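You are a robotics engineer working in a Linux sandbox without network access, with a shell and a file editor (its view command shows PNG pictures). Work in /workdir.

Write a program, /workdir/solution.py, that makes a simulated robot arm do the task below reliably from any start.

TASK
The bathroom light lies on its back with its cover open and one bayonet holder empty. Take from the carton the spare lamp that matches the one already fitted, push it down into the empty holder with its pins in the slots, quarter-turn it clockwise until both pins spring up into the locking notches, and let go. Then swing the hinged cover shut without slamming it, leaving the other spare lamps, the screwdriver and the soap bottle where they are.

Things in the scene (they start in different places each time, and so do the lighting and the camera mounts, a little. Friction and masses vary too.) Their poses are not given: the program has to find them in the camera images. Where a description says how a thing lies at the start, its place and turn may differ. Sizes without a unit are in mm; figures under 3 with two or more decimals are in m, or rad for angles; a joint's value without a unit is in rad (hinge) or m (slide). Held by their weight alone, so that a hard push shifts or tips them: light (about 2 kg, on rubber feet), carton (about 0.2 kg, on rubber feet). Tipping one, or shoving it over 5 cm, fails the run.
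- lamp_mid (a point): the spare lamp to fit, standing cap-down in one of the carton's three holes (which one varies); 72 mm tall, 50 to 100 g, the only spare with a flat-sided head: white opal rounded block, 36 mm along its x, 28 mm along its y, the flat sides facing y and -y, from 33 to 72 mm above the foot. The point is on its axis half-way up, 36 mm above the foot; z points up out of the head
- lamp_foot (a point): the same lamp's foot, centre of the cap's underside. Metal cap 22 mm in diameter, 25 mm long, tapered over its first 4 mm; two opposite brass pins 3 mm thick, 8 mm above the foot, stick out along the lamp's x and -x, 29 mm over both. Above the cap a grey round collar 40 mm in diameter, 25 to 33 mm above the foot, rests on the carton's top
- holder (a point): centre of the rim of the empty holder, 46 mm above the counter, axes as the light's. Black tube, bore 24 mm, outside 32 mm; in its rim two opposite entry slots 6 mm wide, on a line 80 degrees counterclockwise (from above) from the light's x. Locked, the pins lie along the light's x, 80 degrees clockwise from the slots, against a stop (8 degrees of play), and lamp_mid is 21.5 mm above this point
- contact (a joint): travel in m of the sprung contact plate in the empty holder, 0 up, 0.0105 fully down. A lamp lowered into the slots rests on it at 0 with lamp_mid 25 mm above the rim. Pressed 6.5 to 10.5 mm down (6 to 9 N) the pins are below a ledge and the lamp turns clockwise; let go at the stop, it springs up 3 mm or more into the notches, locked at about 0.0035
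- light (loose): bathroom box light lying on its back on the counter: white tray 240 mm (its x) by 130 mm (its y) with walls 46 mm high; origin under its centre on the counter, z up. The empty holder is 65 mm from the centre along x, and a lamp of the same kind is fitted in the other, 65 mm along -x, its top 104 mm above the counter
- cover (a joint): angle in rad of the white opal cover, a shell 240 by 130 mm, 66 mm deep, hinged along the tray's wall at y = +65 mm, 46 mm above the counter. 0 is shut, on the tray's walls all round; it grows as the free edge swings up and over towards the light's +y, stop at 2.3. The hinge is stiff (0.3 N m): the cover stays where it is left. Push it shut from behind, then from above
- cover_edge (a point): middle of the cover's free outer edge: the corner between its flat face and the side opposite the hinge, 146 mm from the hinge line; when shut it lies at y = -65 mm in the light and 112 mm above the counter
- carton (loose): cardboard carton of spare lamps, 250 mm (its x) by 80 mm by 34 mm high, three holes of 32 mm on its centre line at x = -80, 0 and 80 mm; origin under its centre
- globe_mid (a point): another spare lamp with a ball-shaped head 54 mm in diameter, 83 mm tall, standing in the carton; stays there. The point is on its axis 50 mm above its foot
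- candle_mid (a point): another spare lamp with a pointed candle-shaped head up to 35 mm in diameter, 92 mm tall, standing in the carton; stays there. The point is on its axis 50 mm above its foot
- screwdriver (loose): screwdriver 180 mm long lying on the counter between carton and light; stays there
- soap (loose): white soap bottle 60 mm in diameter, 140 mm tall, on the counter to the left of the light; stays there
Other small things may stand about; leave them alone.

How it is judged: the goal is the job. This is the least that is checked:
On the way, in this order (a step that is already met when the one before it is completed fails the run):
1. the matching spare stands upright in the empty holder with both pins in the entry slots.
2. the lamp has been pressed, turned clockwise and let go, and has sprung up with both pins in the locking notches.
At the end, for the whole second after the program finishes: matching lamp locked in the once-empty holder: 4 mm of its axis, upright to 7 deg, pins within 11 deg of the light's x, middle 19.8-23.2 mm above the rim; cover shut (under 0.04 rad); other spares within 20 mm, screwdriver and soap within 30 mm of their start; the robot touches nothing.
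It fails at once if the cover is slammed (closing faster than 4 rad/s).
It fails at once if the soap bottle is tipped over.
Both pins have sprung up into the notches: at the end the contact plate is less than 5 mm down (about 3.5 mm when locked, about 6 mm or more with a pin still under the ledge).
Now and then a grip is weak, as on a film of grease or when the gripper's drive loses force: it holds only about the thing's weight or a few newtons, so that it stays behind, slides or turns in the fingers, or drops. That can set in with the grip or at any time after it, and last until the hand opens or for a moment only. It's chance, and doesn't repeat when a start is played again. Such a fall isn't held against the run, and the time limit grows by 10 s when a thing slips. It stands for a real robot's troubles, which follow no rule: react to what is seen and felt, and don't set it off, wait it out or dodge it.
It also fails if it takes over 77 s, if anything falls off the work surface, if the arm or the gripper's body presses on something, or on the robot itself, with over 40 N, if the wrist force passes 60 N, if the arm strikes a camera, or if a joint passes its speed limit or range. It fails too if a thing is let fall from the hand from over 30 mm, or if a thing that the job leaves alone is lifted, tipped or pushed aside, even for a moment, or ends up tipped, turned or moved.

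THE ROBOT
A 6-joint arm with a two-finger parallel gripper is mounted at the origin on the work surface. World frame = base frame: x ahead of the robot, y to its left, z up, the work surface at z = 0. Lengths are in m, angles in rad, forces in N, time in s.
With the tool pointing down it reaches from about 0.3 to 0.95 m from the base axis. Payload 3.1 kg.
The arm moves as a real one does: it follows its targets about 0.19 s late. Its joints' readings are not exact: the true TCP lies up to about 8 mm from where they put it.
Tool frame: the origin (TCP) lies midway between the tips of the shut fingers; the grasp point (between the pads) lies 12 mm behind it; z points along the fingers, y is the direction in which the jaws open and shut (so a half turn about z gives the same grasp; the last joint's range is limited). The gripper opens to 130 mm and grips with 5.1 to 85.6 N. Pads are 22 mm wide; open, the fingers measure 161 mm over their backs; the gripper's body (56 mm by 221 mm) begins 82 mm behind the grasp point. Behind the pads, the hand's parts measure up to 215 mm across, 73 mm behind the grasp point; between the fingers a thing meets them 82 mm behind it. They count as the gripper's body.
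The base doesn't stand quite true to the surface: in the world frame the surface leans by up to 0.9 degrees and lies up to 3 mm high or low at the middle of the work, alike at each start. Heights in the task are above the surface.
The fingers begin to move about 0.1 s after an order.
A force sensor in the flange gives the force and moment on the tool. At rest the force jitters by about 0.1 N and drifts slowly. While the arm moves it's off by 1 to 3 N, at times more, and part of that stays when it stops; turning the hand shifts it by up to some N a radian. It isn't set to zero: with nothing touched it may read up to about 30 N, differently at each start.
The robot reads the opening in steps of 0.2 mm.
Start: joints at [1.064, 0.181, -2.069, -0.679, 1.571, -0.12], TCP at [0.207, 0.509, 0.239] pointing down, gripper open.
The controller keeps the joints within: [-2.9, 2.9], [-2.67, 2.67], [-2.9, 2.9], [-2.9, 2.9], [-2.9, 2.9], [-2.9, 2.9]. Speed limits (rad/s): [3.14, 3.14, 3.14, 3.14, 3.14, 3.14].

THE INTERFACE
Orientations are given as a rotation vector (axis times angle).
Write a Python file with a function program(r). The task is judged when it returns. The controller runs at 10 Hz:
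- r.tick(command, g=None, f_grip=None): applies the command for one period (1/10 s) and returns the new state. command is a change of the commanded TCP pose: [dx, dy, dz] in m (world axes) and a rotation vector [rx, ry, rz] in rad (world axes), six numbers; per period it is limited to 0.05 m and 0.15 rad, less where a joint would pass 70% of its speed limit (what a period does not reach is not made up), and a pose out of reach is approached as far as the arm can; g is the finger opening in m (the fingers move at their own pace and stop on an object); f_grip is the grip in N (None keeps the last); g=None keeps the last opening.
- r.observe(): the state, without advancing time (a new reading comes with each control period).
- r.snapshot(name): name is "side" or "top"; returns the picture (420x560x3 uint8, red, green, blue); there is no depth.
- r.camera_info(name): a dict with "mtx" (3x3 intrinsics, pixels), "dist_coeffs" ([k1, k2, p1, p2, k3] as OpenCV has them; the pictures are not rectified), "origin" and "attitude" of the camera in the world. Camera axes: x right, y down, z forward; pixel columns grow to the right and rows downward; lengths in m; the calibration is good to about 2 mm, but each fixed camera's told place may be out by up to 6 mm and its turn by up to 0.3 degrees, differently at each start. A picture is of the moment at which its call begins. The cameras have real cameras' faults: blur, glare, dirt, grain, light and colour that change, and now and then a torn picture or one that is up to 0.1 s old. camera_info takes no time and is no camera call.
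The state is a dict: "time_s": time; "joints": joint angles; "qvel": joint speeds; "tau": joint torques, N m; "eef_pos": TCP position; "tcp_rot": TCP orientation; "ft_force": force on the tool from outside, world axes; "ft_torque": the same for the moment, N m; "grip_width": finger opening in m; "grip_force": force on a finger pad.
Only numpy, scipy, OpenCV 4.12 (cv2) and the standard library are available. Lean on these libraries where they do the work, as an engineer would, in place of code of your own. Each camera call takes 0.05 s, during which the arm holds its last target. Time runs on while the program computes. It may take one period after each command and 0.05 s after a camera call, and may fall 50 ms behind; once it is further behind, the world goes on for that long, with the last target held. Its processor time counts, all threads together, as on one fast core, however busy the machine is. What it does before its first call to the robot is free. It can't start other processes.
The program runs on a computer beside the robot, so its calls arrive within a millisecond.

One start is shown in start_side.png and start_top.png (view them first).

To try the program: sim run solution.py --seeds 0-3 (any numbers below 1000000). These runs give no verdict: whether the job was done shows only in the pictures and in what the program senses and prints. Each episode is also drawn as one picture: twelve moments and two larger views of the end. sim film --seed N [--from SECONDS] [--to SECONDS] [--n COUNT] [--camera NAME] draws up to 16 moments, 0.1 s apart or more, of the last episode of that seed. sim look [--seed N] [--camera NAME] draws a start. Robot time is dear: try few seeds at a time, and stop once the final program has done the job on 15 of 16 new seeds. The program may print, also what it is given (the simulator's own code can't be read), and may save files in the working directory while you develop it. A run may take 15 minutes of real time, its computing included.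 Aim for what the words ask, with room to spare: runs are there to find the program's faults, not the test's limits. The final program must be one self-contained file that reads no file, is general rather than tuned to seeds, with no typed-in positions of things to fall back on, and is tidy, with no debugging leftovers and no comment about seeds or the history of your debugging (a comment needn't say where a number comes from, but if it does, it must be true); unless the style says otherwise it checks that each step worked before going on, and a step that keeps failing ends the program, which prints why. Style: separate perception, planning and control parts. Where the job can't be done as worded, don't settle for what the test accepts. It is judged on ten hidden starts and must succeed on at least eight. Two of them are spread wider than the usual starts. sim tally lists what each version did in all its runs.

View /workdir/start_side.png

View /workdir/start_top.png

```bash
cd /workdir; ls -la; sim --help; sim run --help; sim look --help; sim film --help; nproc; python3 -c "import scipy, cv2, numpy; print(scipy.__version__, cv2.__version__, numpy.__version__)"; pip list 2>/dev/null
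```

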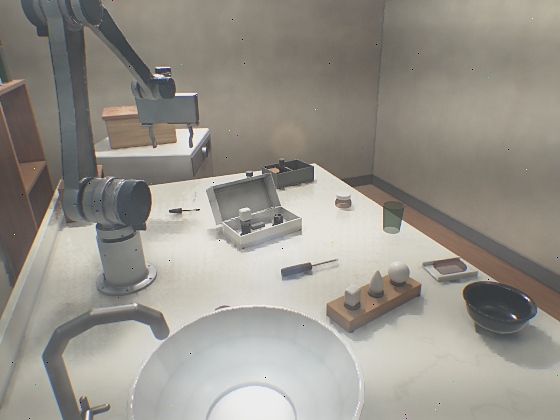

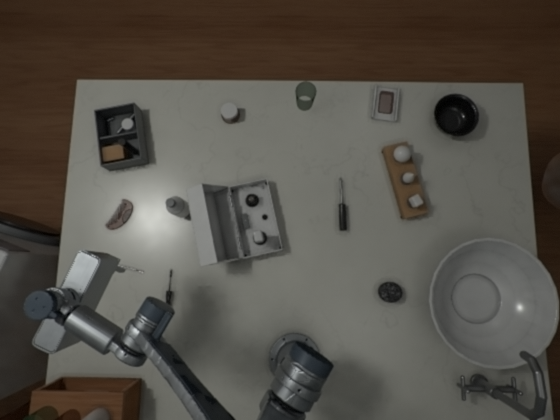

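```text
total 520
drwxr-xr-x  3 agent agent   4096 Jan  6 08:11 .
drwxr-xr-x 23 root  root    4096 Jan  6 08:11 ..
drwxr-xr-x  2 agent agent   4096 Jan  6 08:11 pics
-rw-r--r--  1 agent agent 287750 Jan  1  1970 start_side.png
-rw-r--r--  1 agent agent 226103 Jan  1  1970 start_top.png
usage: sim [-h] {run,look,film,tally} ...

positional arguments:
  {run,look,film,tally}

options:
  -h, --help            show this help message and exit
usage: sim run [-h] [--seeds SEEDS] [--film] program

positional arguments:
  program

options:
  -h, --help     show this help message and exit
  --seeds SEEDS
  --film
usage: sim look [-h] [--seed SEED] [--camera CAMERA]

options:
  -h, --help       show this help message and exit
  --seed SEED
  --camera CAMERA
usage: sim film [-h] [--seed SEED] [--from START] [--to STOP] [--n N]
                [--camera CAMERA]

options:
  -h, --help       show this help message and exit
  --seed SEED
  --from START
  --to STOP
  --n N
  --camera CAMERA
4
1.16.1 4.12.0 2.3.5
```

```bash
cd /workdir; for s in 0 1 2; do sim look --seed $s; done; ls -la pics; sim tally
```

```bash
cd /workdir; python3 -c "
import cv2
for n,(x,y) in dict(side=(190,140),top=(160,120)).items():
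    im=cv2.imread(f'start_{n}.png'); cv2.imwrite(f'/tmp/z_{n}.png',cv2.resize(im[y:y+200,x:x+280],None,fx=5,fy=5,interpolation=cv2.INTER_CUBIC))
"
```

View /tmp/z_side.png

View /tmp/z_top.png

```text
picture: /workdir/pics/look_1.png
picture: /workdir/pics/look_2.png
picture: /workdir/pics/look_3.png
total 904
drwxr-xr-x 2 agent agent   4096 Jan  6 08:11 .
drwxr-xr-x 3 agent agent   4096 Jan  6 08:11 ..
-rw-r--r-- 1 agent agent 305690 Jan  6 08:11 look_1.png
-rw-r--r-- 1 agent agent 295239 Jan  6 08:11 look_2.png
-rw-r--r-- 1 agent agent 307920 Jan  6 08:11 look_3.png
no runs yet
```

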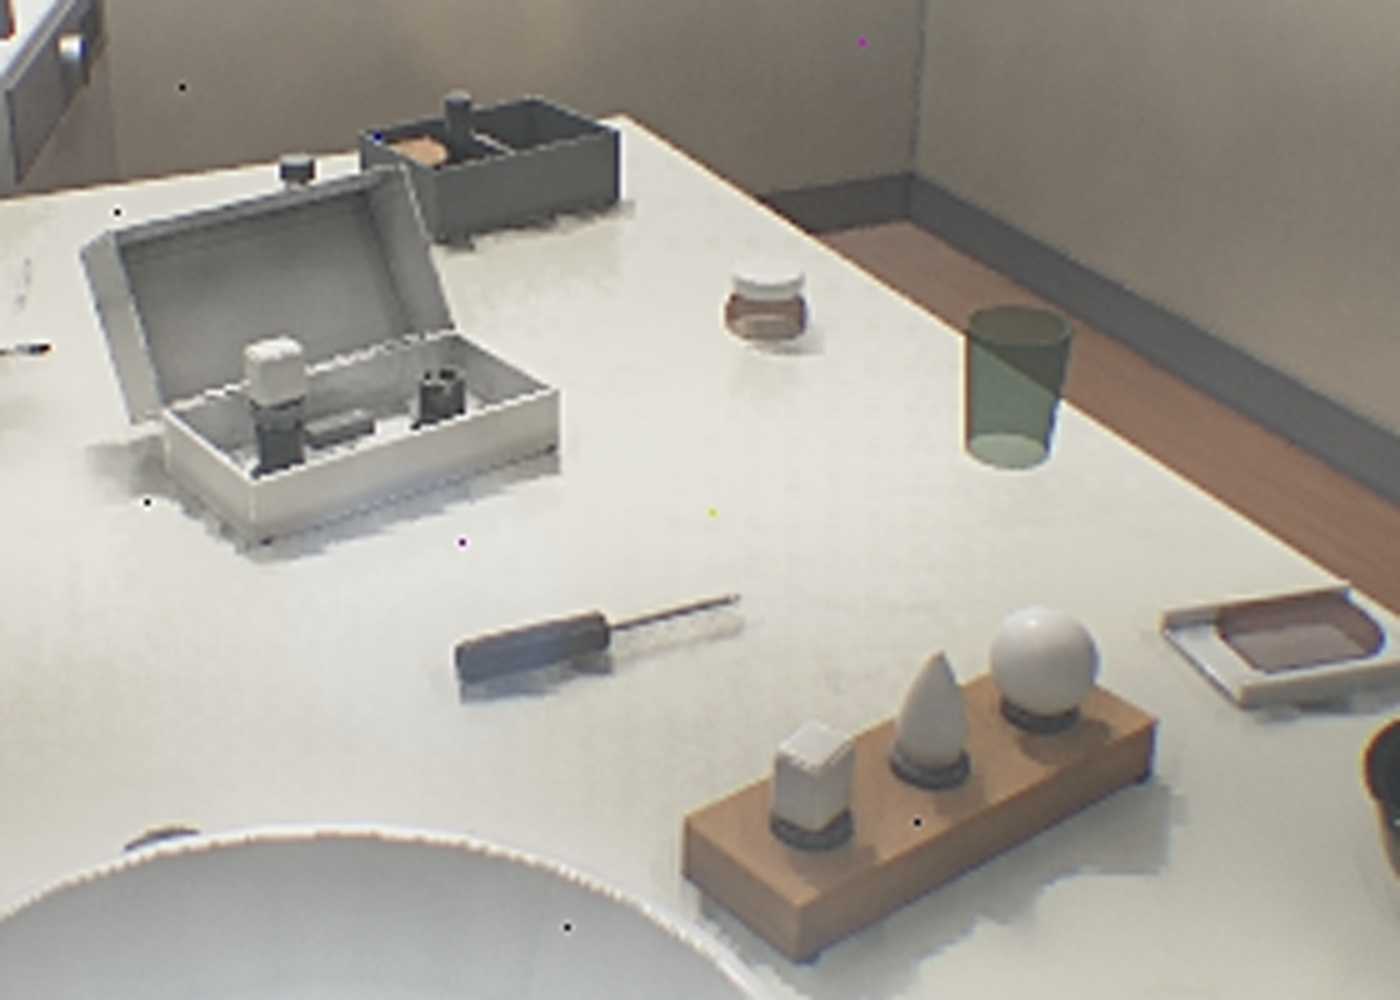

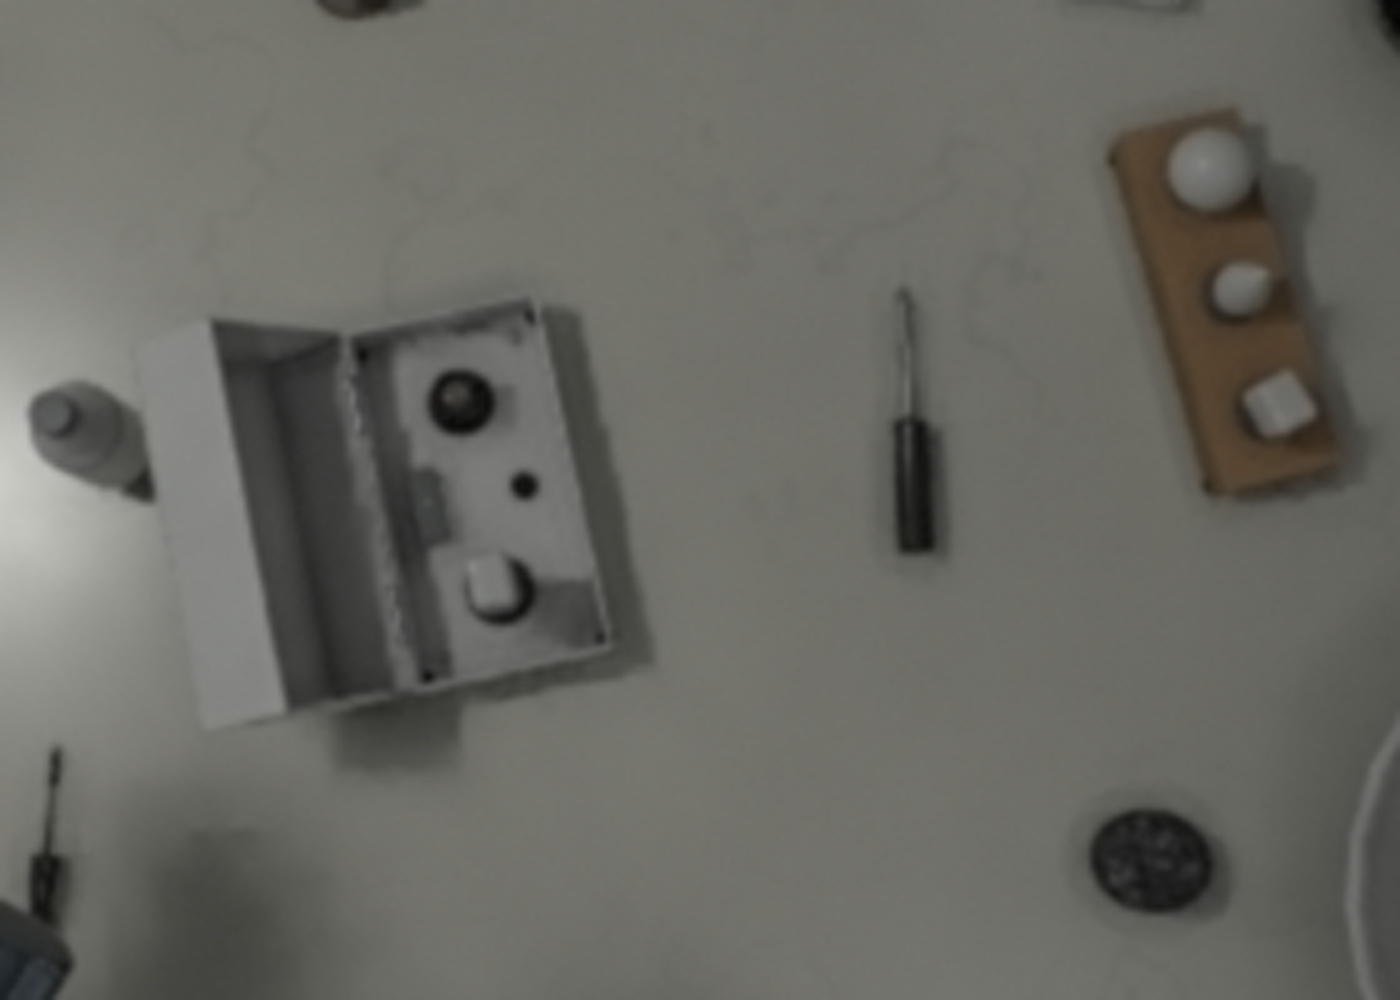

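```bash
cd /workdir; for s in 3 4 5 6 7 8 9 10 11; do sim look --seed $s --camera top; done; python3 -c "
import cv2,glob
for f in sorted(glob.glob('pics/look*')): print(f,cv2.imread(f).shape)
import numpy as np
ims=[cv2.imread(f'pics/look_{i}.png') for i in range(1,13)]
cv2.imwrite('/tmp/m.png',np.vstack([np.hstack(ims[i:i+3]) for i in range(0,12,3)]))
"
```

View /tmp/m.png

```text
picture: /workdir/pics/look_4.png
picture: /workdir/pics/look_5.png
picture: /workdir/pics/look_6.png
picture: /workdir/pics/look_7.png
picture: /workdir/pics/look_8.png
picture: /workdir/pics/look_9.png
picture: /workdir/pics/look_10.png
picture: /workdir/pics/look_11.png
picture: /workdir/pics/look_12.png
pics/look_1.png (420, 560, 3)
pics/look_10.png (420, 560, 3)
pics/look_11.png (420, 560, 3)
pics/look_12.png (420, 560, 3)
pics/look_2.png (420, 560, 3)
pics/look_3.png (420, 560, 3)
pics/look_4.png (420, 560, 3)
pics/look_5.png (420, 560, 3)
pics/look_6.png (420, 560, 3)
pics/look_7.png (420, 560, 3)
pics/look_8.png (420, 560, 3)
pics/look_9.png (420, 560, 3)
```

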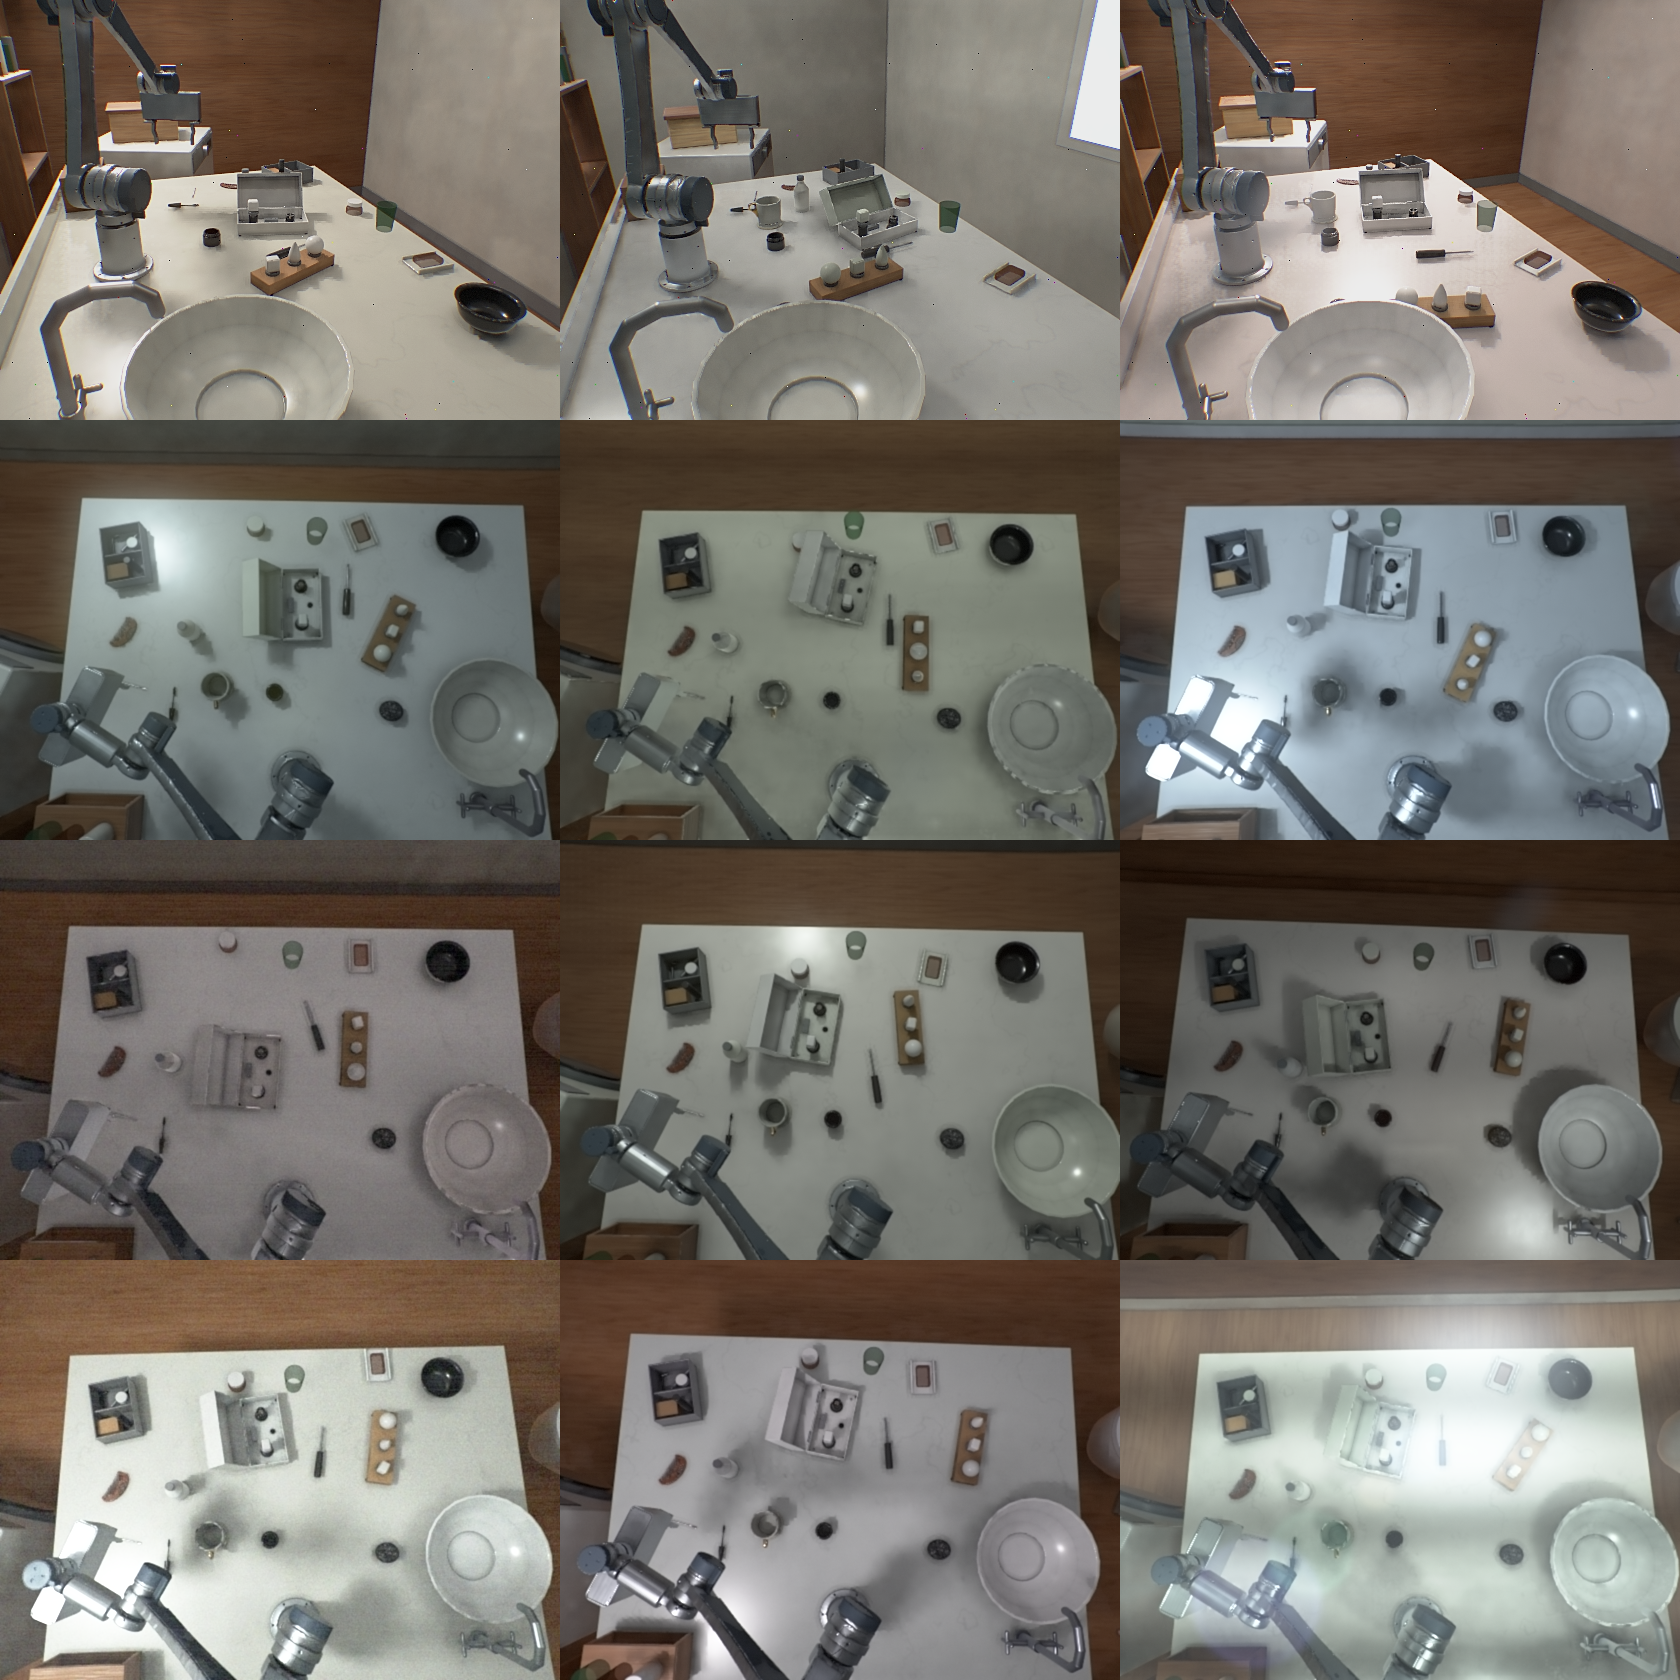

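```bash
cd /workdir; mkdir -p data dev; cat > dev/cap.py <<'E'
import numpy as np, pickle, os, time
def program(r):
    d={'info':{n:r.camera_info(n) for n in('top','side')},'top':[],'side':[]}
    for i in range(5):
        for n in('top','side'): d[n].append(r.snapshot(n))
    d['s']=r.observe()
    k=len([f for f in os.listdir('/workdir/data') if f.startswith('c')])
    pickle.dump(d,open(f'/workdir/data/c{k}.pkl','wb'))
    print(k,d['info'],d['s'])
E
time sim run dev/cap.py --seeds 0; ls data
```

```text
seed 0: ran (1.8 s)
  peaks (forces smoothed over 0.04 s; joint_speed as a share of its limit): {'wrist_N': 0.31, 'joint_speed': 0.0}
  printed:
    0 {'top': {'mtx': array([[373.12333333,   0.        , 279.5       ],
           [  0.        , 373.12333333, 209.5       ],
           [  0.        ,   0.        ,   1.        ]]), 'dist_coeffs': array([-0.05,  0.06,  0.  ,  0.  ,  0.  ]), 'origin': array([0.28188283, 0.0236902 , 1.23066815]), 'attitude': array([-2.11656252,  2.13380482, -0.17874578])}, 'side': {'mtx': array([[403.77166667,   0.        , 279.5       ],
           [  0.        , 403.77166667, 209.5       ],
           [  0.        ,   0.        ,   1.        ]]), 'dist_coeffs': array([-0.,  0.,  0.,  0.,  0.]), 'origin': array([ 0.08278625, -1.10439848,  0.59490705]), 'attitude': array([-1.93594247,  0.32258865, -0.22968898])}} {'time_s': 0.5, 'joints': array([ 1.06345384,  0.1848354 , -2.07343838, -0.6768599 ,  1.57331354,
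           -0.12008001]), 'qvel': array([ 0.00045132,  0.00102841, -0.00089772,  0.00069713, -0.00056008,
            0.00016683]), 'tau': array([-7.27881575e-02, -2.21667291e+01,  1.45163620e+01, -4.34561794e+00,
            7.14387038e-02, -4.93286897e-04]), 'eef_pos': array([0.20590565, 0.50736273, 0.23394529]), 'tcp_rot': array([ 2.60521673,  1.75098707, -0.01663971]), 'ft_force': array([  5.57064044,  10.03188621, -17.07729003]), 'ft_torque': array([ 0.25407855, -0.31852885, -0.12193357]), 'grip_force': 0.0, 'grip_width': 0.130386}
1 run
c0.pkl

real	0m4.648s
user	0m0.031s
sys	0m0.000s
```

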